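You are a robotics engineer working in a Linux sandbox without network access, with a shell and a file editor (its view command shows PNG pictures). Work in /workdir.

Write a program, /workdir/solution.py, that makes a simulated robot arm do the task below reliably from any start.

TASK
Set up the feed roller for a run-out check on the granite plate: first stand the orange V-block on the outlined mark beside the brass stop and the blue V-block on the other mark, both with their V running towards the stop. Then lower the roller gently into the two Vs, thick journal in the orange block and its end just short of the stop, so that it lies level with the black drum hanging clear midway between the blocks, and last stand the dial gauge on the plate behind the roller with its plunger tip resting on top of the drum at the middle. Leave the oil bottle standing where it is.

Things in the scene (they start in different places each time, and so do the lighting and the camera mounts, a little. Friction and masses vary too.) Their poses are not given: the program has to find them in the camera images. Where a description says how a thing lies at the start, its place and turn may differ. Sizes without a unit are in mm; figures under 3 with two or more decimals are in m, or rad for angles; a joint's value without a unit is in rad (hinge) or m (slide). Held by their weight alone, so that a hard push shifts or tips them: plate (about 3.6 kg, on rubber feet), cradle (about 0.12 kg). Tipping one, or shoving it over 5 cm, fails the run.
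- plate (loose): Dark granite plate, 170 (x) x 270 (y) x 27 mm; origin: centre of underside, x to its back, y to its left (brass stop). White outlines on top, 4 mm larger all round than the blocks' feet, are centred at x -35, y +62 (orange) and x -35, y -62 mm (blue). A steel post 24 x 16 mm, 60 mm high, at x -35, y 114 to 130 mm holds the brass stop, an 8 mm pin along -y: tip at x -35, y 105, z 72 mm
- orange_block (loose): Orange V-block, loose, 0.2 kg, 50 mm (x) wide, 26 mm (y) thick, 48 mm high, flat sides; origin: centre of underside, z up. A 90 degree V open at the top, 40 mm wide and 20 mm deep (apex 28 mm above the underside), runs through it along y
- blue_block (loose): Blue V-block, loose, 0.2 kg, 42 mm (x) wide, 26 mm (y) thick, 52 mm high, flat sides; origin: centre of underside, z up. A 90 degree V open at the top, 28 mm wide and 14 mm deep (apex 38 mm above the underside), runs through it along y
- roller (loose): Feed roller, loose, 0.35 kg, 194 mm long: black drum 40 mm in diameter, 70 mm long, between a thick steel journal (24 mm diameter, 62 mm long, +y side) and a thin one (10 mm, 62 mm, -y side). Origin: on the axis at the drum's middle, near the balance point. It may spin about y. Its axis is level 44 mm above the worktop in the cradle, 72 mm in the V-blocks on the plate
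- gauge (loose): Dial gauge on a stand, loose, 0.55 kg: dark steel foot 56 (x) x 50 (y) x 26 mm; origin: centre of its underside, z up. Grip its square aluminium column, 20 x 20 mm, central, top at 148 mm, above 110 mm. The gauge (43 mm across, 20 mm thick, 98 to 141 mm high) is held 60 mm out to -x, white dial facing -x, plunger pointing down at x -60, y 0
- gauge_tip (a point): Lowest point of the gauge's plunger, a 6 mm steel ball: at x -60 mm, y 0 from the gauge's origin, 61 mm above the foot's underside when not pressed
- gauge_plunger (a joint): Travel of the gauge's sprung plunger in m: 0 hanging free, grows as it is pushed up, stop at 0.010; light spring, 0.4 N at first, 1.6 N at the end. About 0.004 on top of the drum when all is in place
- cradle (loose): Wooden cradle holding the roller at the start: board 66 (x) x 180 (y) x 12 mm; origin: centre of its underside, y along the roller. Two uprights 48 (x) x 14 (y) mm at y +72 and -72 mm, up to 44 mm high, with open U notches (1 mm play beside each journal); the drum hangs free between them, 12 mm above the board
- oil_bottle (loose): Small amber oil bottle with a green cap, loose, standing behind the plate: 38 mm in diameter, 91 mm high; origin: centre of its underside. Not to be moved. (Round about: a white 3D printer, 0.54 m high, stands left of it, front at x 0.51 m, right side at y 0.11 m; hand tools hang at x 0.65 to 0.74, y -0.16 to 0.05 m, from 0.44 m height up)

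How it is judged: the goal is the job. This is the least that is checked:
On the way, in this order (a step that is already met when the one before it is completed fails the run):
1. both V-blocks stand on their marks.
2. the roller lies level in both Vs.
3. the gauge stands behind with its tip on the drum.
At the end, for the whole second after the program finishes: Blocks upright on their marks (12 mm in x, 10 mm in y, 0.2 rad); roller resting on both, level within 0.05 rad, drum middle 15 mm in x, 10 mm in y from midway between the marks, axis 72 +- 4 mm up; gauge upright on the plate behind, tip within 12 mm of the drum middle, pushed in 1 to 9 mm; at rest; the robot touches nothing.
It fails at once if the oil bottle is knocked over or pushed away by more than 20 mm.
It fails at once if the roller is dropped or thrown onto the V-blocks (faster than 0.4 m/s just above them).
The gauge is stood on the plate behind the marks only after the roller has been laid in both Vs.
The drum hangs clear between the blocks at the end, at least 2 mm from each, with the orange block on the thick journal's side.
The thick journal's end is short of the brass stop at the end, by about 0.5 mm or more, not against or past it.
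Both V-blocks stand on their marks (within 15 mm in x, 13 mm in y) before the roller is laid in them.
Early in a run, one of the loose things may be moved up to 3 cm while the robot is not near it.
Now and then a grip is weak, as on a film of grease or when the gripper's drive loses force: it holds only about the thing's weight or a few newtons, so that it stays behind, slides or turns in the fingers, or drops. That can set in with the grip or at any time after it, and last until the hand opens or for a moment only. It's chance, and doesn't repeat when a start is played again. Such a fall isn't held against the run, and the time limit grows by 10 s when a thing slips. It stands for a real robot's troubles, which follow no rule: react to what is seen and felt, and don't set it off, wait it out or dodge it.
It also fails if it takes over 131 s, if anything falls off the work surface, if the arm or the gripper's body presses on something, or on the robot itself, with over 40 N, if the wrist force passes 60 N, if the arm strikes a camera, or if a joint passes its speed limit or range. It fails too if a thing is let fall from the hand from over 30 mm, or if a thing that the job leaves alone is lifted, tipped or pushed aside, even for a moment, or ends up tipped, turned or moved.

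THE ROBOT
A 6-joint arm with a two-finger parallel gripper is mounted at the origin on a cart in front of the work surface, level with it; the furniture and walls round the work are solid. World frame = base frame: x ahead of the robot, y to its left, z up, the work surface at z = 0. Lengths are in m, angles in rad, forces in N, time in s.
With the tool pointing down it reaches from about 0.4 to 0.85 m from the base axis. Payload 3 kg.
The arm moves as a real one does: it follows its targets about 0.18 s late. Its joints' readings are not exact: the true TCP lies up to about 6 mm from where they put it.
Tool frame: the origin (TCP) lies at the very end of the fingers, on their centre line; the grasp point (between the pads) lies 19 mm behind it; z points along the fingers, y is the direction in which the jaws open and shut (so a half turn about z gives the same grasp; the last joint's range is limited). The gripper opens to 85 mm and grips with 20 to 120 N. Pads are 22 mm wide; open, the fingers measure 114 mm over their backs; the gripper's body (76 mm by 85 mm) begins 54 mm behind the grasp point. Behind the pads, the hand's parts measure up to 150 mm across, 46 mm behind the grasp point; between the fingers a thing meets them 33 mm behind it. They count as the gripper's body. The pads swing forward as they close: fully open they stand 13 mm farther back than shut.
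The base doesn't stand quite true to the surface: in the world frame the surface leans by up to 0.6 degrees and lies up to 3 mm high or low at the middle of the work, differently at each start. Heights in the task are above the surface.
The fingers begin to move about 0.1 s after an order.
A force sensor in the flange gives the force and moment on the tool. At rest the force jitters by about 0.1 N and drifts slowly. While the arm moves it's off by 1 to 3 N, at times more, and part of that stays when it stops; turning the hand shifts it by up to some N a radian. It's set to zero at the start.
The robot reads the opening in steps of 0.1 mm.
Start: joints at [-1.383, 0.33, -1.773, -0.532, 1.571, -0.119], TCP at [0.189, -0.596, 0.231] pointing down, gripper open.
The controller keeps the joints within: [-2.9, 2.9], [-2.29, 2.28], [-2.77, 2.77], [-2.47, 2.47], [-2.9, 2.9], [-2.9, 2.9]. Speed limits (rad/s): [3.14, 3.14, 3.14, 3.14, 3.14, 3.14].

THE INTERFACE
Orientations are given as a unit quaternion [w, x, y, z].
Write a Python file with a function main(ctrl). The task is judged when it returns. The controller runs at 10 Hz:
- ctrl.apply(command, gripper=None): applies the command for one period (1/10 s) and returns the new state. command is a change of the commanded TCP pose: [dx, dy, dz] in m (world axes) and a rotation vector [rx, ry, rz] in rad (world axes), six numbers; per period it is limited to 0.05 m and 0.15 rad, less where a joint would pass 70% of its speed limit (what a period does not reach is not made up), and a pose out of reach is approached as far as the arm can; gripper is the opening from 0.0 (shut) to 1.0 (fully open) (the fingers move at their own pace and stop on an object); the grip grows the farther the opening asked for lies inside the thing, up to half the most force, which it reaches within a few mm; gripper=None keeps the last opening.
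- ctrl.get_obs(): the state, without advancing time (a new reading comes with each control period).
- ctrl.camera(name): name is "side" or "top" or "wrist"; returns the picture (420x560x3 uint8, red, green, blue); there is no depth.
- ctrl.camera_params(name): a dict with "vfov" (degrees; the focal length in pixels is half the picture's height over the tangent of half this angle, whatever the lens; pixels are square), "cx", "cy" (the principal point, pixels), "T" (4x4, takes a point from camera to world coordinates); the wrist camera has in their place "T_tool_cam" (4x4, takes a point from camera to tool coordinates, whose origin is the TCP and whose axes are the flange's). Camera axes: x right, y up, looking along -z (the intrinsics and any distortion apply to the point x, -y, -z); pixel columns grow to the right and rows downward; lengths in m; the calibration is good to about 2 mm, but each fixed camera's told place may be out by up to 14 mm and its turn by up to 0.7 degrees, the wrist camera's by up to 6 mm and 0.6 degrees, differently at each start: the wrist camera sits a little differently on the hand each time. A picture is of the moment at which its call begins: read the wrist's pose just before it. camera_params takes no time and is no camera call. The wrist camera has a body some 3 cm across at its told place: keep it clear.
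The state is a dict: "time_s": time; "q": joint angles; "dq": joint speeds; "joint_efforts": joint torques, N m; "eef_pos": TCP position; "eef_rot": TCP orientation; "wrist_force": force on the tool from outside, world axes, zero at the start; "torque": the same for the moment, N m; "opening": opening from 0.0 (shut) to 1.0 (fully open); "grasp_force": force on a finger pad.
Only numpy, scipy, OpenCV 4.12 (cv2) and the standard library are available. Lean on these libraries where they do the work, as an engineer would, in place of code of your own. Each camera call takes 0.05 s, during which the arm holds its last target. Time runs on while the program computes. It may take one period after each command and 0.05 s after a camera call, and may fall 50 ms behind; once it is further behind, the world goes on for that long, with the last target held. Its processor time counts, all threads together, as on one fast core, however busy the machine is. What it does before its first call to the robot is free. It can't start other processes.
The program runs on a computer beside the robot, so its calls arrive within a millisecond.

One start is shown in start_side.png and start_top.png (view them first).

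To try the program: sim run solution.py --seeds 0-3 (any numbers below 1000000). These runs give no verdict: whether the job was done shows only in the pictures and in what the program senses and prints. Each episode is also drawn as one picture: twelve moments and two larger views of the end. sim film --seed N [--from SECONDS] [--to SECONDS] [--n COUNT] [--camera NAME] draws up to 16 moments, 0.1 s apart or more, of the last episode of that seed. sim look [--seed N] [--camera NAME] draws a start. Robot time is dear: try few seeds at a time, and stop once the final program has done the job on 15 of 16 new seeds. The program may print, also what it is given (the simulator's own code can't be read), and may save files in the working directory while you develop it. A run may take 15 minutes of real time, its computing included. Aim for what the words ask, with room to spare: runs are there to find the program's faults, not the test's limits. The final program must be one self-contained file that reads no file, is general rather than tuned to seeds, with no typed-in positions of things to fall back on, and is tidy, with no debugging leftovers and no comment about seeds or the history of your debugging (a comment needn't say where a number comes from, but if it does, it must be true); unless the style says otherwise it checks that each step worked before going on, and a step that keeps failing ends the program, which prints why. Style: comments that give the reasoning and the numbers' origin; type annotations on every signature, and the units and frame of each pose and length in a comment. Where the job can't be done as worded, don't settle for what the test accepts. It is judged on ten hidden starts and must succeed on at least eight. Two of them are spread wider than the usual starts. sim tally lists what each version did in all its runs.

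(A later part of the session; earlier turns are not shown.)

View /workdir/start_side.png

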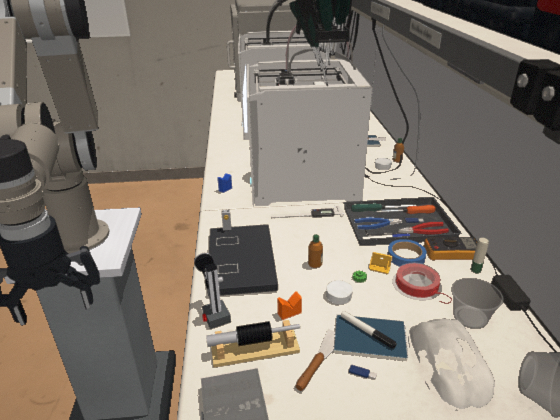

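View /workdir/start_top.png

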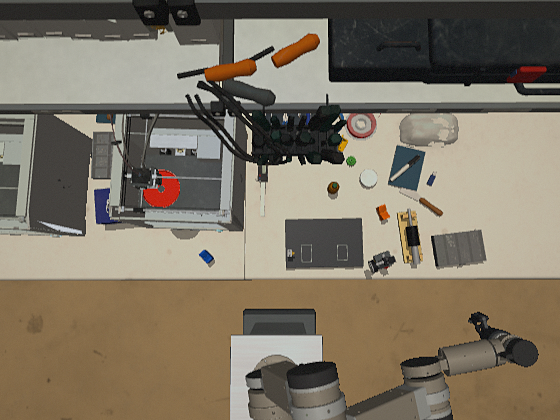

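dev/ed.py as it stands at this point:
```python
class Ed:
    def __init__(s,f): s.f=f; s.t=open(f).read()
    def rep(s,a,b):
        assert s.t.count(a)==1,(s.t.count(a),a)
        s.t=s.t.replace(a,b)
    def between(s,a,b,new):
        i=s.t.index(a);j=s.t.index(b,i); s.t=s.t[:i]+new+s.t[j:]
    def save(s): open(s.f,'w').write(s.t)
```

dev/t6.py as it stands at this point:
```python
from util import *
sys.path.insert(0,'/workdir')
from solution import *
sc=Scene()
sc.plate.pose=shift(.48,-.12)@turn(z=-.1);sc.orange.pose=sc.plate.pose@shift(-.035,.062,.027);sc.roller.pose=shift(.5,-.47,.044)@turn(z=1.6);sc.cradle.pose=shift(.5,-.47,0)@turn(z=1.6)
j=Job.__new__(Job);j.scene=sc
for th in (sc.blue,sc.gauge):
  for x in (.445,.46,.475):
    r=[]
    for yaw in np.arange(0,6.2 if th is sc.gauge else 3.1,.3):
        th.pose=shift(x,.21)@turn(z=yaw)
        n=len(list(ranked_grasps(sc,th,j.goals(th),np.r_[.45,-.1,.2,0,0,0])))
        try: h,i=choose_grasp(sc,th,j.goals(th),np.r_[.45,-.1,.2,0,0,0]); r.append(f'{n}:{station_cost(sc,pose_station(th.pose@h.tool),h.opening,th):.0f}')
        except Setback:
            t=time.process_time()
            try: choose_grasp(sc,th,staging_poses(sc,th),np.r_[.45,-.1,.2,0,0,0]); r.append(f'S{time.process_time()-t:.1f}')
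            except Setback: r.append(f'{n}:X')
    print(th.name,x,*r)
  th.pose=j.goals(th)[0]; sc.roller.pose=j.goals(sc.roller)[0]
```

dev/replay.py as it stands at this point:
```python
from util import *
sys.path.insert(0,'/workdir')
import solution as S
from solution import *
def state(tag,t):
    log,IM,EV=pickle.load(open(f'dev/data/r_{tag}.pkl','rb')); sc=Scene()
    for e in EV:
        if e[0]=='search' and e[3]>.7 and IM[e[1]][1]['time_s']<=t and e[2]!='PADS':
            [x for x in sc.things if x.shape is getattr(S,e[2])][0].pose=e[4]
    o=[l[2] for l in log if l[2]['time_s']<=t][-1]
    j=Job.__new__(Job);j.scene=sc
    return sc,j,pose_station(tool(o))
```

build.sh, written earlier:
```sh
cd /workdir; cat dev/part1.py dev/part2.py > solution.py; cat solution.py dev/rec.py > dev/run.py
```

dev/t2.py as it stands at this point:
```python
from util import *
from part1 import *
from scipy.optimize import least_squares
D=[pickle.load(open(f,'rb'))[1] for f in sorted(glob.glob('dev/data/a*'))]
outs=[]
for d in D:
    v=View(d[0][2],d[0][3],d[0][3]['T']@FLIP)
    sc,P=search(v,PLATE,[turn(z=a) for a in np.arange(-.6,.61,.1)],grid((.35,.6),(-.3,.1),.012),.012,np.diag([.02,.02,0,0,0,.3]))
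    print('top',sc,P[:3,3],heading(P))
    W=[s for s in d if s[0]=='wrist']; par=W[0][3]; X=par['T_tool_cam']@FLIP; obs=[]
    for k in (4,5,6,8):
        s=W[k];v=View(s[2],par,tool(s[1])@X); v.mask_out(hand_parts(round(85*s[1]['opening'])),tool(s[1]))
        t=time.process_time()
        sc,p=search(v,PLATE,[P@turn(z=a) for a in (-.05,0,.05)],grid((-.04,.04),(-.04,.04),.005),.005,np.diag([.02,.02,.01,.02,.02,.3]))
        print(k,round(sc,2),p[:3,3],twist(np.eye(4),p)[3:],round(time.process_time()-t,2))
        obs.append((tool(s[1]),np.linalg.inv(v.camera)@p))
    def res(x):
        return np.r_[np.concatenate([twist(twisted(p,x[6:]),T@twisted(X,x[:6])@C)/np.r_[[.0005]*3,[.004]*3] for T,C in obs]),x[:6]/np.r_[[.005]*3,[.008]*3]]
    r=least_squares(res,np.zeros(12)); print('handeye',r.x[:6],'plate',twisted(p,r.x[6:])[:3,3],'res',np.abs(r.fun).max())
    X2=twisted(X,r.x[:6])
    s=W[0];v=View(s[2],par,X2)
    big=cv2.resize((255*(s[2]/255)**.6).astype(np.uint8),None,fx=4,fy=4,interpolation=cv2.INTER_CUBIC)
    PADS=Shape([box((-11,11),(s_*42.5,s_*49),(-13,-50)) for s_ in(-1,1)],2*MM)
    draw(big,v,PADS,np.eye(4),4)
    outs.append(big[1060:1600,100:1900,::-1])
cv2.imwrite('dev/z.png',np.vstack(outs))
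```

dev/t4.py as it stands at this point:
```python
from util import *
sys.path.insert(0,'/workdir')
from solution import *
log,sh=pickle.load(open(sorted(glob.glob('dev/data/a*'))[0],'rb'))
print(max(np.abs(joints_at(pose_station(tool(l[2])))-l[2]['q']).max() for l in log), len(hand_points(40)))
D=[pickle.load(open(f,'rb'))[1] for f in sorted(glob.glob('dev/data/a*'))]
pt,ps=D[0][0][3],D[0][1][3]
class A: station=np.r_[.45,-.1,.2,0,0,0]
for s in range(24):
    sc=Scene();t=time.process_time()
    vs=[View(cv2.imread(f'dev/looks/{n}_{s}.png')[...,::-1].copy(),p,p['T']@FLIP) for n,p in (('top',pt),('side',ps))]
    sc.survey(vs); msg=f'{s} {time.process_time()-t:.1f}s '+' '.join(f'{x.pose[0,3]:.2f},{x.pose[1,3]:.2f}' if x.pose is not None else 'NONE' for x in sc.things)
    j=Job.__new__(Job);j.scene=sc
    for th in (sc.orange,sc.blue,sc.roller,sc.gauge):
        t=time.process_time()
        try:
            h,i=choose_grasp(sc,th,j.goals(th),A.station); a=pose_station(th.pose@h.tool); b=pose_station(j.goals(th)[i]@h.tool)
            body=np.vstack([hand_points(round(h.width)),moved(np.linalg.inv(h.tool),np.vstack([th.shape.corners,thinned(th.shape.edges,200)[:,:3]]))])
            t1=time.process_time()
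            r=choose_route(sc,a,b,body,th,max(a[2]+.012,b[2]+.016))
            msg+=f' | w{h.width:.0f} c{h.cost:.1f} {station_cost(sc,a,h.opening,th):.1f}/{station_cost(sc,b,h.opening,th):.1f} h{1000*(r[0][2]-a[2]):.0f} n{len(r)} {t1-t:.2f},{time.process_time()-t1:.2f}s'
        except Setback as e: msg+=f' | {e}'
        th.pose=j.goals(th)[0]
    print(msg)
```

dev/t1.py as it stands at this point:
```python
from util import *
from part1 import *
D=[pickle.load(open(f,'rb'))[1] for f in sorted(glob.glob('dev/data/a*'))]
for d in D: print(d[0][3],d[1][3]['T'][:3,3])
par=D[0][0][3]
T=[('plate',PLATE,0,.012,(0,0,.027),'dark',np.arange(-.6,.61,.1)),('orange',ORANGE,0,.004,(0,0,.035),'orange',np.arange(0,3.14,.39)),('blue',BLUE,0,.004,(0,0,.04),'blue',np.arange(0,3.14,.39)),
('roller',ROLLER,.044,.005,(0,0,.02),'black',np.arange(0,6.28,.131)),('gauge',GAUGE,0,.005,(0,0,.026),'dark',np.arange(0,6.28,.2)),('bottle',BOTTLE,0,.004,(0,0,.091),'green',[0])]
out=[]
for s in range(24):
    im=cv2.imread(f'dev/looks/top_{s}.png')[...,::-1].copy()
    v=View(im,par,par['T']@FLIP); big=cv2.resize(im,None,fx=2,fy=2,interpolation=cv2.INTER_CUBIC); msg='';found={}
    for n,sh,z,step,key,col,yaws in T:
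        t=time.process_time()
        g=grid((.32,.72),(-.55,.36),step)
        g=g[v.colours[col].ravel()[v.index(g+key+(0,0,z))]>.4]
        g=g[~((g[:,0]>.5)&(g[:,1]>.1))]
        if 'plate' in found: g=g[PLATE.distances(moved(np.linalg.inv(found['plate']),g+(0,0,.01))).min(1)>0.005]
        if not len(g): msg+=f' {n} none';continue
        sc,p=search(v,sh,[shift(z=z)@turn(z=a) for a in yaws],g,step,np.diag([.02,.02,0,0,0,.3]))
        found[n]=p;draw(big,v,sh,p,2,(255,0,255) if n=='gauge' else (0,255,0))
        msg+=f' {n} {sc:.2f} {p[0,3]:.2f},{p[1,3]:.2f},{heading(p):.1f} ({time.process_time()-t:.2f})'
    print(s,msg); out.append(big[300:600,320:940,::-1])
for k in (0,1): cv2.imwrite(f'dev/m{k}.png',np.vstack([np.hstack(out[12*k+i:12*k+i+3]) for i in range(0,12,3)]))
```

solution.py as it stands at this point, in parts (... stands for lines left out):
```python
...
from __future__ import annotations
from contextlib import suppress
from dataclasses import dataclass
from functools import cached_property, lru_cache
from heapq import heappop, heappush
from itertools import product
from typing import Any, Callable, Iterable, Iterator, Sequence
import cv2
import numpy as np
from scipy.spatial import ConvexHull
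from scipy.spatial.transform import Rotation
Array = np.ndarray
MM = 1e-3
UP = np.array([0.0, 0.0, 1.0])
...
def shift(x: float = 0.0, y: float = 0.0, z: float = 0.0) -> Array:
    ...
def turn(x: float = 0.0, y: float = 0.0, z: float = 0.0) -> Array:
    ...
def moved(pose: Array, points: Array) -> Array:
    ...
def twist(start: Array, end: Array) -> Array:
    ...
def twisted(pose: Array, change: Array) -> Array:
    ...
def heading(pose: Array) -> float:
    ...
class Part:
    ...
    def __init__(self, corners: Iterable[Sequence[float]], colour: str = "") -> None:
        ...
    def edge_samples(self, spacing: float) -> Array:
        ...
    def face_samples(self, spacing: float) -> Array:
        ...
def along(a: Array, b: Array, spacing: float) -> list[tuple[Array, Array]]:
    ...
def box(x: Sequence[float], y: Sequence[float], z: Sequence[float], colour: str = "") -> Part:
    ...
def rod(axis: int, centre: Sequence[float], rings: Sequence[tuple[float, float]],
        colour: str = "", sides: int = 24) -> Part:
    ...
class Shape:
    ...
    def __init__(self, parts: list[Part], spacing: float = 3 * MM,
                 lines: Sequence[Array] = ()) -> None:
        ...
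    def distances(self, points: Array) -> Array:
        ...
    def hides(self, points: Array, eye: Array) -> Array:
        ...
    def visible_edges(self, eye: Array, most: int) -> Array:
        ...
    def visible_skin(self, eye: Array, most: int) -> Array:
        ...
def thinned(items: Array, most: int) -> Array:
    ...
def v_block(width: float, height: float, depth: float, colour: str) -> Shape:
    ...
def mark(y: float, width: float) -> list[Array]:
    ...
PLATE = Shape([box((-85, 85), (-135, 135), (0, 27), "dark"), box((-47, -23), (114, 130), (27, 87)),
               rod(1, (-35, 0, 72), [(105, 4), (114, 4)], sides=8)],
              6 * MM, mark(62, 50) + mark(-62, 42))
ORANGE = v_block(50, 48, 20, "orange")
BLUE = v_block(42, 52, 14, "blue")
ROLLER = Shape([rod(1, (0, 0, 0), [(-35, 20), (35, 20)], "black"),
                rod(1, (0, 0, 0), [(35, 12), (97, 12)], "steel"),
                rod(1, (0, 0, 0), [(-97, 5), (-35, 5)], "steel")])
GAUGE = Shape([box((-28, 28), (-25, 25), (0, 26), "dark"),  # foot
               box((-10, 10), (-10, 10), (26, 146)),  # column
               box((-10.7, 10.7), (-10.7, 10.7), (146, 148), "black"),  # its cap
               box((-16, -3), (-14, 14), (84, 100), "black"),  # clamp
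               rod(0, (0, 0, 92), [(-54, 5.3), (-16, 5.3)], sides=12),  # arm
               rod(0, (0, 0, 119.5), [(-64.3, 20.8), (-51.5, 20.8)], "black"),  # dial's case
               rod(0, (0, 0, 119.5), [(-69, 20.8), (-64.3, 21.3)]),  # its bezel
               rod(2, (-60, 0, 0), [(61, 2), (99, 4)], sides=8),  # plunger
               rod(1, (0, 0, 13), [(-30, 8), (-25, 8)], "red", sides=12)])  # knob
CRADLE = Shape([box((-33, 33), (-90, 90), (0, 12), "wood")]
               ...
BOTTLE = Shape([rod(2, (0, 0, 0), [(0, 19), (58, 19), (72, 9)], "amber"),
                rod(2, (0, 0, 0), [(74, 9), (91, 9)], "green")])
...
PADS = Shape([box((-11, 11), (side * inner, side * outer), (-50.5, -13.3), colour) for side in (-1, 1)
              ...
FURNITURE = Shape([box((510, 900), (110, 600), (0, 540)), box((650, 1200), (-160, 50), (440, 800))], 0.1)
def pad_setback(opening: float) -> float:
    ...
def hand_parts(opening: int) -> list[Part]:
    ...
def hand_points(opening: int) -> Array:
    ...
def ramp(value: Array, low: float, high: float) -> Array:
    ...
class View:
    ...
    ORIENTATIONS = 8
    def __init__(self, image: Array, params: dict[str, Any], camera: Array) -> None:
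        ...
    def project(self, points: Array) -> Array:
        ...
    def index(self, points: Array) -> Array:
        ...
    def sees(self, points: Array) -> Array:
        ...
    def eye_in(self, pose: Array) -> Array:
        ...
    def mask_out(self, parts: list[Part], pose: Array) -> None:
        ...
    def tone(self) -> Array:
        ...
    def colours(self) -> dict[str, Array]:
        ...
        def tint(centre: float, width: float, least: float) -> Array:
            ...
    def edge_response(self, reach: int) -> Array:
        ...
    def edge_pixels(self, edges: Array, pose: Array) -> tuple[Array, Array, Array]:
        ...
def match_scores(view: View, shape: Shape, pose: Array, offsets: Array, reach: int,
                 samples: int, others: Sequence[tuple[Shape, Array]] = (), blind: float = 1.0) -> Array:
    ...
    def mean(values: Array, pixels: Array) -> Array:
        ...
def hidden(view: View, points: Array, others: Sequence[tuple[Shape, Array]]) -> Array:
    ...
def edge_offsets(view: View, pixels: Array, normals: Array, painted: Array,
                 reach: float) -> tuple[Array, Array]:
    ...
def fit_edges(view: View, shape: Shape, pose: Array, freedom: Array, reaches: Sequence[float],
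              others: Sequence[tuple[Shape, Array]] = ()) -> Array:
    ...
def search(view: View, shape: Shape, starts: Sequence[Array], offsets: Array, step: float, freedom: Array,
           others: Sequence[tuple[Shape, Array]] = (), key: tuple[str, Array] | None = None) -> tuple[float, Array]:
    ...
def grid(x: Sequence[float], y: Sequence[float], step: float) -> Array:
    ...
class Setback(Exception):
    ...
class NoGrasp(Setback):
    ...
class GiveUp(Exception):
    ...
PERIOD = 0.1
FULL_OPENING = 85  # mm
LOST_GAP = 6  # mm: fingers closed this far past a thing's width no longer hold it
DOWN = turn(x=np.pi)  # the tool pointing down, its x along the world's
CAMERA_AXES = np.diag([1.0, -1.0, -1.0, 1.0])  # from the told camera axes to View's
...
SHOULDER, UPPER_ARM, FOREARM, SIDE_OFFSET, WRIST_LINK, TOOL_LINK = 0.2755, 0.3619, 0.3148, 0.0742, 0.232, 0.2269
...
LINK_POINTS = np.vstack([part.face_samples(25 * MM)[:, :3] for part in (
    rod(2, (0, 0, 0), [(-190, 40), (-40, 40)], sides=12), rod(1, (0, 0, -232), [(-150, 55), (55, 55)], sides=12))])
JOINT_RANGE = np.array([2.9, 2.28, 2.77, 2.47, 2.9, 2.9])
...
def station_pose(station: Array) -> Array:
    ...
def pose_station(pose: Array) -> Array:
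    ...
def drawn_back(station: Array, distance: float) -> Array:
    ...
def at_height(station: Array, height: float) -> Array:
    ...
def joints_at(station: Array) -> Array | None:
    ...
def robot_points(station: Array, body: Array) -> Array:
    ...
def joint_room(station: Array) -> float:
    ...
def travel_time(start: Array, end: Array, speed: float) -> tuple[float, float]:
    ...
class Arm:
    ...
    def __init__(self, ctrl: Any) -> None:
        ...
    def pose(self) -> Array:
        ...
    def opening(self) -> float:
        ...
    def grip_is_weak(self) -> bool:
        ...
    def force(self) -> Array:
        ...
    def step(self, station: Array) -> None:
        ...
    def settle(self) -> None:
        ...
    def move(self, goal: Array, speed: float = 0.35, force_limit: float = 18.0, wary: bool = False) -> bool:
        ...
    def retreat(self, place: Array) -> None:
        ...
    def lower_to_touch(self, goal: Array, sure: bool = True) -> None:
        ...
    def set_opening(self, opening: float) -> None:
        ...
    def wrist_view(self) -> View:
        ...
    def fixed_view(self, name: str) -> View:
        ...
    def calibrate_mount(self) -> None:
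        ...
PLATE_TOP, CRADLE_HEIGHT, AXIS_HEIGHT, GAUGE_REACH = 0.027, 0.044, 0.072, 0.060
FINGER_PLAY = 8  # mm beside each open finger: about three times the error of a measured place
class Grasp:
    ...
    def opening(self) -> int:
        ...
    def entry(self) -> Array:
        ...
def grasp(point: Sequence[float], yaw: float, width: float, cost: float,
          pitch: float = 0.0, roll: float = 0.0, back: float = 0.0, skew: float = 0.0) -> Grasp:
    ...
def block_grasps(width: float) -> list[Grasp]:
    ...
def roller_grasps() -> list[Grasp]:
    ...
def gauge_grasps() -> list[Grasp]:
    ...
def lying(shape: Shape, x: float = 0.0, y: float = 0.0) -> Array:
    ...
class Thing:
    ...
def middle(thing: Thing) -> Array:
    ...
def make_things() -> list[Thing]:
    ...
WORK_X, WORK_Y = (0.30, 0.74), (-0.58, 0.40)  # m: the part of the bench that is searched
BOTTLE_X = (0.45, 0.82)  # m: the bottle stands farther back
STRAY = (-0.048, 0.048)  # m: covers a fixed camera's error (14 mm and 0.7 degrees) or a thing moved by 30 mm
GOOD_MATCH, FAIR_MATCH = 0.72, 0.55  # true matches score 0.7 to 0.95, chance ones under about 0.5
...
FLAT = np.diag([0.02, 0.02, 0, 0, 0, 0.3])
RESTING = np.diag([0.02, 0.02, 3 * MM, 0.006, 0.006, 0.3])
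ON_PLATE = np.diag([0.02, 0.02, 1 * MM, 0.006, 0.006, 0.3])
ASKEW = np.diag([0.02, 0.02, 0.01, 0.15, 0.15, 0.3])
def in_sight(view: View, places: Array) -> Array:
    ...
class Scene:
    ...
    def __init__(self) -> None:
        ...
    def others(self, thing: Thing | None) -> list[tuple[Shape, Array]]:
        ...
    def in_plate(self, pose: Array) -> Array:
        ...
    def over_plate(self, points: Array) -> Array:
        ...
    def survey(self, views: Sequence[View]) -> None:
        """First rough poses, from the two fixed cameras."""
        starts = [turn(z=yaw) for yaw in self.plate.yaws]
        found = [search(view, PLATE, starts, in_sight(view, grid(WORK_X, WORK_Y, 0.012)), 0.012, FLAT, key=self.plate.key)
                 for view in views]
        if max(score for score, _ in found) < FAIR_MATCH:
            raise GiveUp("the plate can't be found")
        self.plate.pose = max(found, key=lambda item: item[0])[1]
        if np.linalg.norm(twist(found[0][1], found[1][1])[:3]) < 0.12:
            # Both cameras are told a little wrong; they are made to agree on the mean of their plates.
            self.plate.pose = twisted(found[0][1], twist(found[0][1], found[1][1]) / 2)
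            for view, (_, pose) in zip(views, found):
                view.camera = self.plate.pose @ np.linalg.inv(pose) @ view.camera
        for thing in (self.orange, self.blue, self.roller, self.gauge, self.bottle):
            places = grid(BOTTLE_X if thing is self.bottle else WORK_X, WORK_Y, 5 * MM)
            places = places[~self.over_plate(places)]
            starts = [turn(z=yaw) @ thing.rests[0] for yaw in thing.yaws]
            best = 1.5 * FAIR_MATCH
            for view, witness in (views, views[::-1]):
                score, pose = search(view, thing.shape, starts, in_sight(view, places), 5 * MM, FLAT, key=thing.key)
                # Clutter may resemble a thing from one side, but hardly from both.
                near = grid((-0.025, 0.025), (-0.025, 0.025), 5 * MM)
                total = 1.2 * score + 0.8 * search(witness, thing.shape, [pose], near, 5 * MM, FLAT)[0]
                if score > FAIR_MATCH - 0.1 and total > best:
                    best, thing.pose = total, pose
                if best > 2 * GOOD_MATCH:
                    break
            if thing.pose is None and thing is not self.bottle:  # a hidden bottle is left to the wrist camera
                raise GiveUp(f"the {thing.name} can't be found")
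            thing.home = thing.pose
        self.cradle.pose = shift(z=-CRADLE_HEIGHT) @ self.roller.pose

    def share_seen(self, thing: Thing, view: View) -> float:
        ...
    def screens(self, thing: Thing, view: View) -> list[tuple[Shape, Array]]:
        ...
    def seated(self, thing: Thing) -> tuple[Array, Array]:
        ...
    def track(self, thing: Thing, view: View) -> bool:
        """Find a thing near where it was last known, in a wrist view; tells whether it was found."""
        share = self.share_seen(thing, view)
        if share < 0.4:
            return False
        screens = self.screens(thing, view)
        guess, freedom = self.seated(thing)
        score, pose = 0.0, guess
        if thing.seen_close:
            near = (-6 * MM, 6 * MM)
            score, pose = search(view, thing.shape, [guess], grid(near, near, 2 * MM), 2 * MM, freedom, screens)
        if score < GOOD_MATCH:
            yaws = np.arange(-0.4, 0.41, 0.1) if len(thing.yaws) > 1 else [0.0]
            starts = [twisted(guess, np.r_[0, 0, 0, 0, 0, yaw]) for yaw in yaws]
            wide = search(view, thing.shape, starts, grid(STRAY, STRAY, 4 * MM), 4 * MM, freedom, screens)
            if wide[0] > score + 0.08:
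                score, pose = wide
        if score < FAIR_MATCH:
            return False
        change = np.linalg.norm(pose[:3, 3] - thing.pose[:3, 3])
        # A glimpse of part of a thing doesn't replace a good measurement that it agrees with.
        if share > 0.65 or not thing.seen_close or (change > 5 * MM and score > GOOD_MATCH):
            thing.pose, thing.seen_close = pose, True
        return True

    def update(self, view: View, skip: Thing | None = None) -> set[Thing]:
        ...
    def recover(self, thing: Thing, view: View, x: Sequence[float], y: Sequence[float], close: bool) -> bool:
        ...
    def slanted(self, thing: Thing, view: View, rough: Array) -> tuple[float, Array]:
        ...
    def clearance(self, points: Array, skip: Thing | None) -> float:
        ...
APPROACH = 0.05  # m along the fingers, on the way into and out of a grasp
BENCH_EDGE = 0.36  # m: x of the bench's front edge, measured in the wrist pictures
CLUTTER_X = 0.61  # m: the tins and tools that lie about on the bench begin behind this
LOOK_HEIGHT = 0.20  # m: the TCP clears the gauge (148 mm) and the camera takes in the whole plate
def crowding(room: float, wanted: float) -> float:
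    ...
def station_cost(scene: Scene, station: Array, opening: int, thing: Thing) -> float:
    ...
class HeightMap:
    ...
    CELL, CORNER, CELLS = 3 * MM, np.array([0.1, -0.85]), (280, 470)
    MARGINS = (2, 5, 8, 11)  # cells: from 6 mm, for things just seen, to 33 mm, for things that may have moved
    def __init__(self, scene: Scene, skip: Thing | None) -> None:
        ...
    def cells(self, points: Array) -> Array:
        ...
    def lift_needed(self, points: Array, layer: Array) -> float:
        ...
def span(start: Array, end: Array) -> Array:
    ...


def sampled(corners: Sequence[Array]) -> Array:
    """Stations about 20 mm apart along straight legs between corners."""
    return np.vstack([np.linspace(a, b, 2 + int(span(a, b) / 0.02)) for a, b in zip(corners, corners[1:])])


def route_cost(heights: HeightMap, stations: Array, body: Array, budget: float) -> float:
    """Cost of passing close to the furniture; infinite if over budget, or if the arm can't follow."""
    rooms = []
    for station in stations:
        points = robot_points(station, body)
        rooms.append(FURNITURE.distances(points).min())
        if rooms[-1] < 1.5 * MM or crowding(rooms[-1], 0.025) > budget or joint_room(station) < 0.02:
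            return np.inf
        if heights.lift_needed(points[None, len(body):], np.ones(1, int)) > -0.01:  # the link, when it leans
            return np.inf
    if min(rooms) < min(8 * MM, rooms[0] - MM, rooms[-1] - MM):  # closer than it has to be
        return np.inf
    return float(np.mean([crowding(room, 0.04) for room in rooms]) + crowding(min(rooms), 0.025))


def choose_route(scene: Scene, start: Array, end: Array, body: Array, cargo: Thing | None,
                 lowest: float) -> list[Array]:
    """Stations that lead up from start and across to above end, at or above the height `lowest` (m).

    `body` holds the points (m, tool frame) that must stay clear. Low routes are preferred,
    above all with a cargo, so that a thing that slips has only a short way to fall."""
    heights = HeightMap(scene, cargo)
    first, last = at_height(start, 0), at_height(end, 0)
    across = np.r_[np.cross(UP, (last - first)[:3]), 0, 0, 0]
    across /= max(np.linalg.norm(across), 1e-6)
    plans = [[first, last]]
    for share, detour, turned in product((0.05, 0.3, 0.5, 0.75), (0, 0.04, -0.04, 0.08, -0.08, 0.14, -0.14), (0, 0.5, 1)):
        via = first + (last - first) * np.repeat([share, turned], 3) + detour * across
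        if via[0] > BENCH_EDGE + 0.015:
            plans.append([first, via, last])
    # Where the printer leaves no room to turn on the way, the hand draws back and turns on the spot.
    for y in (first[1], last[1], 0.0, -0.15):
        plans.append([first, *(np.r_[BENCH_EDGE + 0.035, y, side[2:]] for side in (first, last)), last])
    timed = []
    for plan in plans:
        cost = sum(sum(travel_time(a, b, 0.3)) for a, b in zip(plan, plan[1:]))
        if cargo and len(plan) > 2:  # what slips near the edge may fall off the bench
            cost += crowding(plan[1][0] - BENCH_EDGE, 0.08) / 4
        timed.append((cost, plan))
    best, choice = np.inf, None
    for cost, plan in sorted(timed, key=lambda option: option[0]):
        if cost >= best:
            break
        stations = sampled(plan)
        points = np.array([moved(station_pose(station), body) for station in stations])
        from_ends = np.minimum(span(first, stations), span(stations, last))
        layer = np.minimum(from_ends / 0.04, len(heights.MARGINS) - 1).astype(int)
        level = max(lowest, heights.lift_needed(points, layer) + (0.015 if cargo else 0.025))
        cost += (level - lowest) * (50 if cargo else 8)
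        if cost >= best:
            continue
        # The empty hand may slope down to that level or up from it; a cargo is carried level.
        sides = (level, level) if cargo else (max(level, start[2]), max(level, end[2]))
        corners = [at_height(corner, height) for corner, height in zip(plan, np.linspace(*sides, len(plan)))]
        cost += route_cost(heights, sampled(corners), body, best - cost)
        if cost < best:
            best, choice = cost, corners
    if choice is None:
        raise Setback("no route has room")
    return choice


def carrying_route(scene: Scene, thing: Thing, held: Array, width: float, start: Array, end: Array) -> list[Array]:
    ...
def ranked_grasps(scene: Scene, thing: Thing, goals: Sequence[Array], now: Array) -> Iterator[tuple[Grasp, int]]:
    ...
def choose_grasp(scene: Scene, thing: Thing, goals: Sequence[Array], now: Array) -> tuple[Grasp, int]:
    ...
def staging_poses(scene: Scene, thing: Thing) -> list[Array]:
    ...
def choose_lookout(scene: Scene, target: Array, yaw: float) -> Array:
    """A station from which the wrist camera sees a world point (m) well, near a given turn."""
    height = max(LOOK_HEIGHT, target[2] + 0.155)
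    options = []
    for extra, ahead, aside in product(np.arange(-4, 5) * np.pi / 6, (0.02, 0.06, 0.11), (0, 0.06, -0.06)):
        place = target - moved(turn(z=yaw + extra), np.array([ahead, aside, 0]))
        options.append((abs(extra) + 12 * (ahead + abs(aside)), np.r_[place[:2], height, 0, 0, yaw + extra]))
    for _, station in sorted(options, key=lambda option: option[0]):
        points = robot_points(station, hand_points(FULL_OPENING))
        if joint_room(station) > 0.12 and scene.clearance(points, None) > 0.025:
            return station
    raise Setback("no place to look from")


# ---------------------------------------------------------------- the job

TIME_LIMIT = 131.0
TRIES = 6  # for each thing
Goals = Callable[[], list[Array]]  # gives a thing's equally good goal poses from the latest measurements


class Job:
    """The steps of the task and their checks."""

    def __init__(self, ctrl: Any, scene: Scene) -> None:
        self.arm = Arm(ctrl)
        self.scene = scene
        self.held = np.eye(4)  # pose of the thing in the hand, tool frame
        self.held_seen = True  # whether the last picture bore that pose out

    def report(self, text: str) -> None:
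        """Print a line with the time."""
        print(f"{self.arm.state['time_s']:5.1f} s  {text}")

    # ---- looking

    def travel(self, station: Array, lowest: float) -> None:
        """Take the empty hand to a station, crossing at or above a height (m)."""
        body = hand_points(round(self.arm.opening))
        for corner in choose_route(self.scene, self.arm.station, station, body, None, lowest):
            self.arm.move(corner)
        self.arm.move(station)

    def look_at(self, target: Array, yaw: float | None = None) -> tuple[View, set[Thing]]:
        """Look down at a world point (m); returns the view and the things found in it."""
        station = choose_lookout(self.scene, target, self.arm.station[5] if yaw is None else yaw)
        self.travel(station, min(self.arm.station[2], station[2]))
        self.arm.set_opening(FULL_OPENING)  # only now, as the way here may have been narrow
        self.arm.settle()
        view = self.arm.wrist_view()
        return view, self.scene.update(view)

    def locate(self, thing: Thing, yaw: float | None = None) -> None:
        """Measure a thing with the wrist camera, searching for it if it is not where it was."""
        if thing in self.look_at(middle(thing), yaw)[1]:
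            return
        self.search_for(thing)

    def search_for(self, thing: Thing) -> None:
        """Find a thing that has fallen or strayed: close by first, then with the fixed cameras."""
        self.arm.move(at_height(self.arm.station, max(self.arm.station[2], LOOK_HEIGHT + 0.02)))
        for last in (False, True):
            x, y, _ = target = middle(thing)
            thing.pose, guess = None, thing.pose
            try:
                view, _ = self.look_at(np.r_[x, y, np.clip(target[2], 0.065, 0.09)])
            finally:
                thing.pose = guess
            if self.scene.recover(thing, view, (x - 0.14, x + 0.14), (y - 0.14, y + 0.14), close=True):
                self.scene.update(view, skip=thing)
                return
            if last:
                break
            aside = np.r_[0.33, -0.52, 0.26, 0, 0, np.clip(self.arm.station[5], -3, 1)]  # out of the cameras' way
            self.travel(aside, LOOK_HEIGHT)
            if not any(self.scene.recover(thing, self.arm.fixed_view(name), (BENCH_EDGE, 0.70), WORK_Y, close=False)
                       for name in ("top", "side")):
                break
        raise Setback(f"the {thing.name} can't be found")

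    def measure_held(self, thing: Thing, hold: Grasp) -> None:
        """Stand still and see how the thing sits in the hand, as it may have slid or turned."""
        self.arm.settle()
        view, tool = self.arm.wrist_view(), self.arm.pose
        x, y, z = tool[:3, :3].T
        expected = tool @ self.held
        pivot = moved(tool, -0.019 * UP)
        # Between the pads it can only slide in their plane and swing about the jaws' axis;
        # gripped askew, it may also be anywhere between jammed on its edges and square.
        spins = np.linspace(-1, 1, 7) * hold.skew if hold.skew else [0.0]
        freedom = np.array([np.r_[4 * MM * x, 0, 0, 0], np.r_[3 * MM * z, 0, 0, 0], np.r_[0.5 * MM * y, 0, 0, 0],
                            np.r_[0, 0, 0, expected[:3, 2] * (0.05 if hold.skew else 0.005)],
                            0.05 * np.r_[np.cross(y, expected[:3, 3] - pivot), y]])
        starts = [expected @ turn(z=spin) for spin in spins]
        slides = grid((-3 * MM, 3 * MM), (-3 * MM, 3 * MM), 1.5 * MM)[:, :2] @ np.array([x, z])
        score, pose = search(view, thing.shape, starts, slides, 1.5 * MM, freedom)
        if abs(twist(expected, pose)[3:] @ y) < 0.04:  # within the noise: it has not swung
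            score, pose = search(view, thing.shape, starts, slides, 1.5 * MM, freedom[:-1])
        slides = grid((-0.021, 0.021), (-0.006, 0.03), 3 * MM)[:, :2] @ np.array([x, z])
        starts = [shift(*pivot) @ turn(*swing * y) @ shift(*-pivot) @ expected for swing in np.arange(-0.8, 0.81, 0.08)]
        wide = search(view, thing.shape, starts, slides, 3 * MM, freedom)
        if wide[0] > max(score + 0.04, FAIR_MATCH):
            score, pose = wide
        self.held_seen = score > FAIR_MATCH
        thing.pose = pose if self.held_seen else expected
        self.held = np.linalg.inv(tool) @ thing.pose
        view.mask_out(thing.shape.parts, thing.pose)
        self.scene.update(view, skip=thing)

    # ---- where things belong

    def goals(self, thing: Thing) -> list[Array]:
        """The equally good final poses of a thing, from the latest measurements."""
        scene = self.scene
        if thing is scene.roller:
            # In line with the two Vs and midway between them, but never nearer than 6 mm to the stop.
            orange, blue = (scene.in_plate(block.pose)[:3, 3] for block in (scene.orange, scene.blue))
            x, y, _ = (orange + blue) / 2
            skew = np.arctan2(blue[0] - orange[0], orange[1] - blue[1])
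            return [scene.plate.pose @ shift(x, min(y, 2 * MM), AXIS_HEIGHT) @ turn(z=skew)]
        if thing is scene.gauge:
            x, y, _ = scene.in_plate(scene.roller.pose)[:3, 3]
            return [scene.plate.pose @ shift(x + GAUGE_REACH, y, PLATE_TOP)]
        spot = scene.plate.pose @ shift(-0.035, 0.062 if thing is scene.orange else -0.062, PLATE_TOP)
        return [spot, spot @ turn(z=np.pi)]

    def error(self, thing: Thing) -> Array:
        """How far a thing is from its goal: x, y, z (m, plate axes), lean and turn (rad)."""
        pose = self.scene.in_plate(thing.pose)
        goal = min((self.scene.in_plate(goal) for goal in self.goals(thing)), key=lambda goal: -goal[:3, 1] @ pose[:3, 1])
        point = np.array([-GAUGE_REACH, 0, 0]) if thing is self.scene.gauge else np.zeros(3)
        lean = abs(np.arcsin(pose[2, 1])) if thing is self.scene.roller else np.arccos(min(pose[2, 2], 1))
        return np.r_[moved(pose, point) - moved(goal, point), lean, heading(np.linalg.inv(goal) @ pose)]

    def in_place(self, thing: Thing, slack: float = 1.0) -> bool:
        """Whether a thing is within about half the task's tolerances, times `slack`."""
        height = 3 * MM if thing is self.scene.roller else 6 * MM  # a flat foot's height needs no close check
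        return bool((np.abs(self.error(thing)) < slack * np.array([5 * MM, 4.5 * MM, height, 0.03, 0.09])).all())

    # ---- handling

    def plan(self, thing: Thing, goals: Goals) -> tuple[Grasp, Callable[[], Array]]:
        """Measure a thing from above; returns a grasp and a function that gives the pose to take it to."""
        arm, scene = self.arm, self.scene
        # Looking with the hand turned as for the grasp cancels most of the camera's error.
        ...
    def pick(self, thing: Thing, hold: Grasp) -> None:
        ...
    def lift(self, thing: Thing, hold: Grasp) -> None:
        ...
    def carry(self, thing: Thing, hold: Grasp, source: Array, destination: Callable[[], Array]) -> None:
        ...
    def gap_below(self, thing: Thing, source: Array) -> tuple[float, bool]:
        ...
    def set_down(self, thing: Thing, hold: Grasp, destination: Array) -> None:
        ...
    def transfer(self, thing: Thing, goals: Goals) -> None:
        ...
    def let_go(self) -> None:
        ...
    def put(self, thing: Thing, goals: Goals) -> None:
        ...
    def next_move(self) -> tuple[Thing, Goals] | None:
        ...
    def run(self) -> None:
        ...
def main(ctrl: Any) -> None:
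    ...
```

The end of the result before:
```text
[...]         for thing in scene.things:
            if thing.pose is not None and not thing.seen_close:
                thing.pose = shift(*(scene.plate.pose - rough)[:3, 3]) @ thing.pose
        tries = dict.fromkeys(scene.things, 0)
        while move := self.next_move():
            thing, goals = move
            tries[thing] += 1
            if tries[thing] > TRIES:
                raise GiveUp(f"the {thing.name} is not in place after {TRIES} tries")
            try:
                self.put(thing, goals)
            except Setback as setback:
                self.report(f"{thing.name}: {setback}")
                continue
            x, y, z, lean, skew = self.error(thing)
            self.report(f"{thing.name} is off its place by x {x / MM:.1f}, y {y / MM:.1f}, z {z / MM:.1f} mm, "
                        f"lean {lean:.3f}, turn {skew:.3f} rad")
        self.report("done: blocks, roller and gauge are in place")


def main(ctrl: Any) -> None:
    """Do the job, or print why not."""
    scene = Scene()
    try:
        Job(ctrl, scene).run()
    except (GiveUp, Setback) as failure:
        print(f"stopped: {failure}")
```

```bash
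cd /workdir; python3 - <<'E'
import sys;sys.path.insert(0,'dev')
from ed import Ed
e=Ed('dev/part2.py')
e.rep('''def route_cost(heights: HeightMap, stations: Array, body: Array, budget: float) -> float:
    """Cost of passing close to the furniture; infinite if over budget, or if the arm can't follow."""''',
'''def route_cost(heights: HeightMap, stations: Array, body: Array, least: float, budget: float) -> float:
    """Cost of passing close to the furniture; infinite if closer than `least` (m), if over budget,
    or if the arm can't follow."""''')
e.rep('if rooms[-1] < 1.5 * MM or crowding','if rooms[-1] < least or crowding')
e.rep('''    if min(rooms) < min(8 * MM, rooms[0] - MM, rooms[-1] - MM):  # closer than it has to be
        return np.inf
''','')
e.rep('sampled(corners), body, best - cost','sampled(corners), body, least, best - cost')
e.rep('''    first, last = at_height(start, 0)''','''    # 8 mm from the furniture is the least allowed, unless the ends themselves are closer.
    least = min(8 * MM, *(FURNITURE.distances(robot_points(side, body)).min() - MM for side in (start, end)))
    first, last = at_height(start, 0)''')
e.rep('''        if np.linalg.norm(twist(found[0][1], found[1][1])[:3]) < 0.12:''','''        if min(score for score, _ in found) > FAIR_MATCH and np.linalg.norm(twist(found[0][1], found[1][1])[:3]) < 0.12:''')
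e.rep('''        if share < 0.4:
''','''        if share < (0.25 if thing is self.plate else 0.4):  # a quarter of the plate is still plenty
''')
e.between('        height = 3 * MM if thing','    # ---- handling','''        height = 6 * MM  # a flat foot's height needs no close check
        if thing is self.scene.roller:
            height = 2.5 * MM
            # At y = 8 mm its end meets the stop; at -10 mm it is too far from the middle.
            if not -8 * MM < self.scene.in_plate(thing.pose)[1, 3] < 5.5 * MM:
                return False
        return bool((np.abs(self.error(thing)) < slack * np.array([5 * MM, 4.5 * MM, height, 0.03, 0.09])).all())

''')
e.save()
E
sh dev/build.sh; OMP_NUM_THREADS=1 python3 dev/t6.py | grep gauge
for s in $(seq 100 147); do for c in top side; do p=$(sim look --seed $s --camera $c | awk '{print $2}'); mv $p dev/looks/${c}_$s.png; done; done
cat > dev/t11.py <<'E'
from replay import *
D=[pickle.load(open(f,'rb'))[1] for f in sorted(glob.glob('dev/data/a*'))]
pt,ps=D[0][0][3],D[0][1][3];out=[];now=np.r_[.45,-.1,.2,0,0,0]
for s in range(100,148):
    sc=Scene();t=time.process_time()
    vs=[View(cv2.imread(f'dev/looks/{n}_{s}.png')[...,::-1].copy(),p,p['T']@FLIP) for n,p in (('top',pt),('side',ps))]
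    try: sc.survey(vs)
    except GiveUp as e: print(s,e);continue
    big=cv2.resize(vs[0].image,None,fx=1.5,fy=1.5,interpolation=cv2.INTER_CUBIC)
    for x in sc.things:
        if x.pose is not None and x is not sc.cradle: draw(big,vs[0],x.shape,x.pose,1.5,(255,0,255) if x is sc.gauge else (0,255,0))
    cv2.putText(big,str(s),(245,440),0,.7,(255,255,255),2); out.append(big[215:450,240:705,::-1])
    msg=f'{s} {time.process_time()-t:.1f}s'+(' nobottle' if sc.bottle.pose is None else '')
    j=Job.__new__(Job);j.scene=sc
    for th in (sc.orange,sc.blue,sc.roller,sc.gauge):
        try:
            h,i=choose_grasp(sc,th,j.goals(th),now); c=station_cost(sc,pose_station(th.pose@h.entry),h.opening,th)
            if c>2 or h.cost>2.5: msg+=f' | {th.name} {th.pose[:2,3].round(2)} c{h.cost:.1f} room{c:.0f}'
        except Setback as e: msg+=f' | {th.name} {th.pose[:2,3].round(2)} {e}'
        th.pose=j.goals(th)[0]
    if len(msg)>8 or msg[4]!='1': print(msg)
for k in (0,1): cv2.imwrite(f'dev/m{k}.png',np.vstack([np.hstack(out[24*k+i:24*k+i+4]) for i in range(0,24,4)]))
E
OMP_NUM_THREADS=1 python3 dev/t11.py
```

View /workdir/dev/m0.png

View /workdir/dev/m1.png

```text
gauge 0.445 13:0 18:4 24:0 29:0 25:0 15:0 8:3 12:15 22:0 16:0 6:0 12:inf 20:0 28:0 24:0 18:0 10:0 16:0 26:0 29:0 33:0
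gauge 0.46 10:1 5:7 13:2 18:0 12:0 9:0 5:6 8:4 9:1 6:4 3:0 2:inf 11:inf 16:0 15:0 11:0 5:3 4:inf 15:0 15:0 11:0
gauge 0.475 7:2 1:24 2:5 5:8 7:0 7:0 3:inf 2:8 S1.4 1:13 1:18 1:inf 0:X S1.3 10:2 7:4 4:6 0:X 2:10 5:4 7:5
105 1.2s | roller [ 0.46 -0.52] no grasp has room
109 1.4s | orange block [0.44 0.14] c6.3 room1
118 1.2s | orange block [0.45 0.17] c2.1 room3
119 1.3s | gauge [0.44 0.29] c2.6 room0
122 1.2s | gauge [0.44 0.21] c2.6 room0
125 1.3s | blue block [0.44 0.16] c4.8 room6
127 1.2s | gauge [0.44 0.16] c2.6 room2
129 1.3s | orange block [0.45 0.22] no grasp has room
131 1.1s | gauge [0.47 0.24] c3.1 room6
133 1.0s | orange block [ 0.46 -0.35] c3.8 room0
145 1.1s | orange block [0.45 0.16] c7.1 room8 | roller [ 0.48 -0.45] no grasp has room
```

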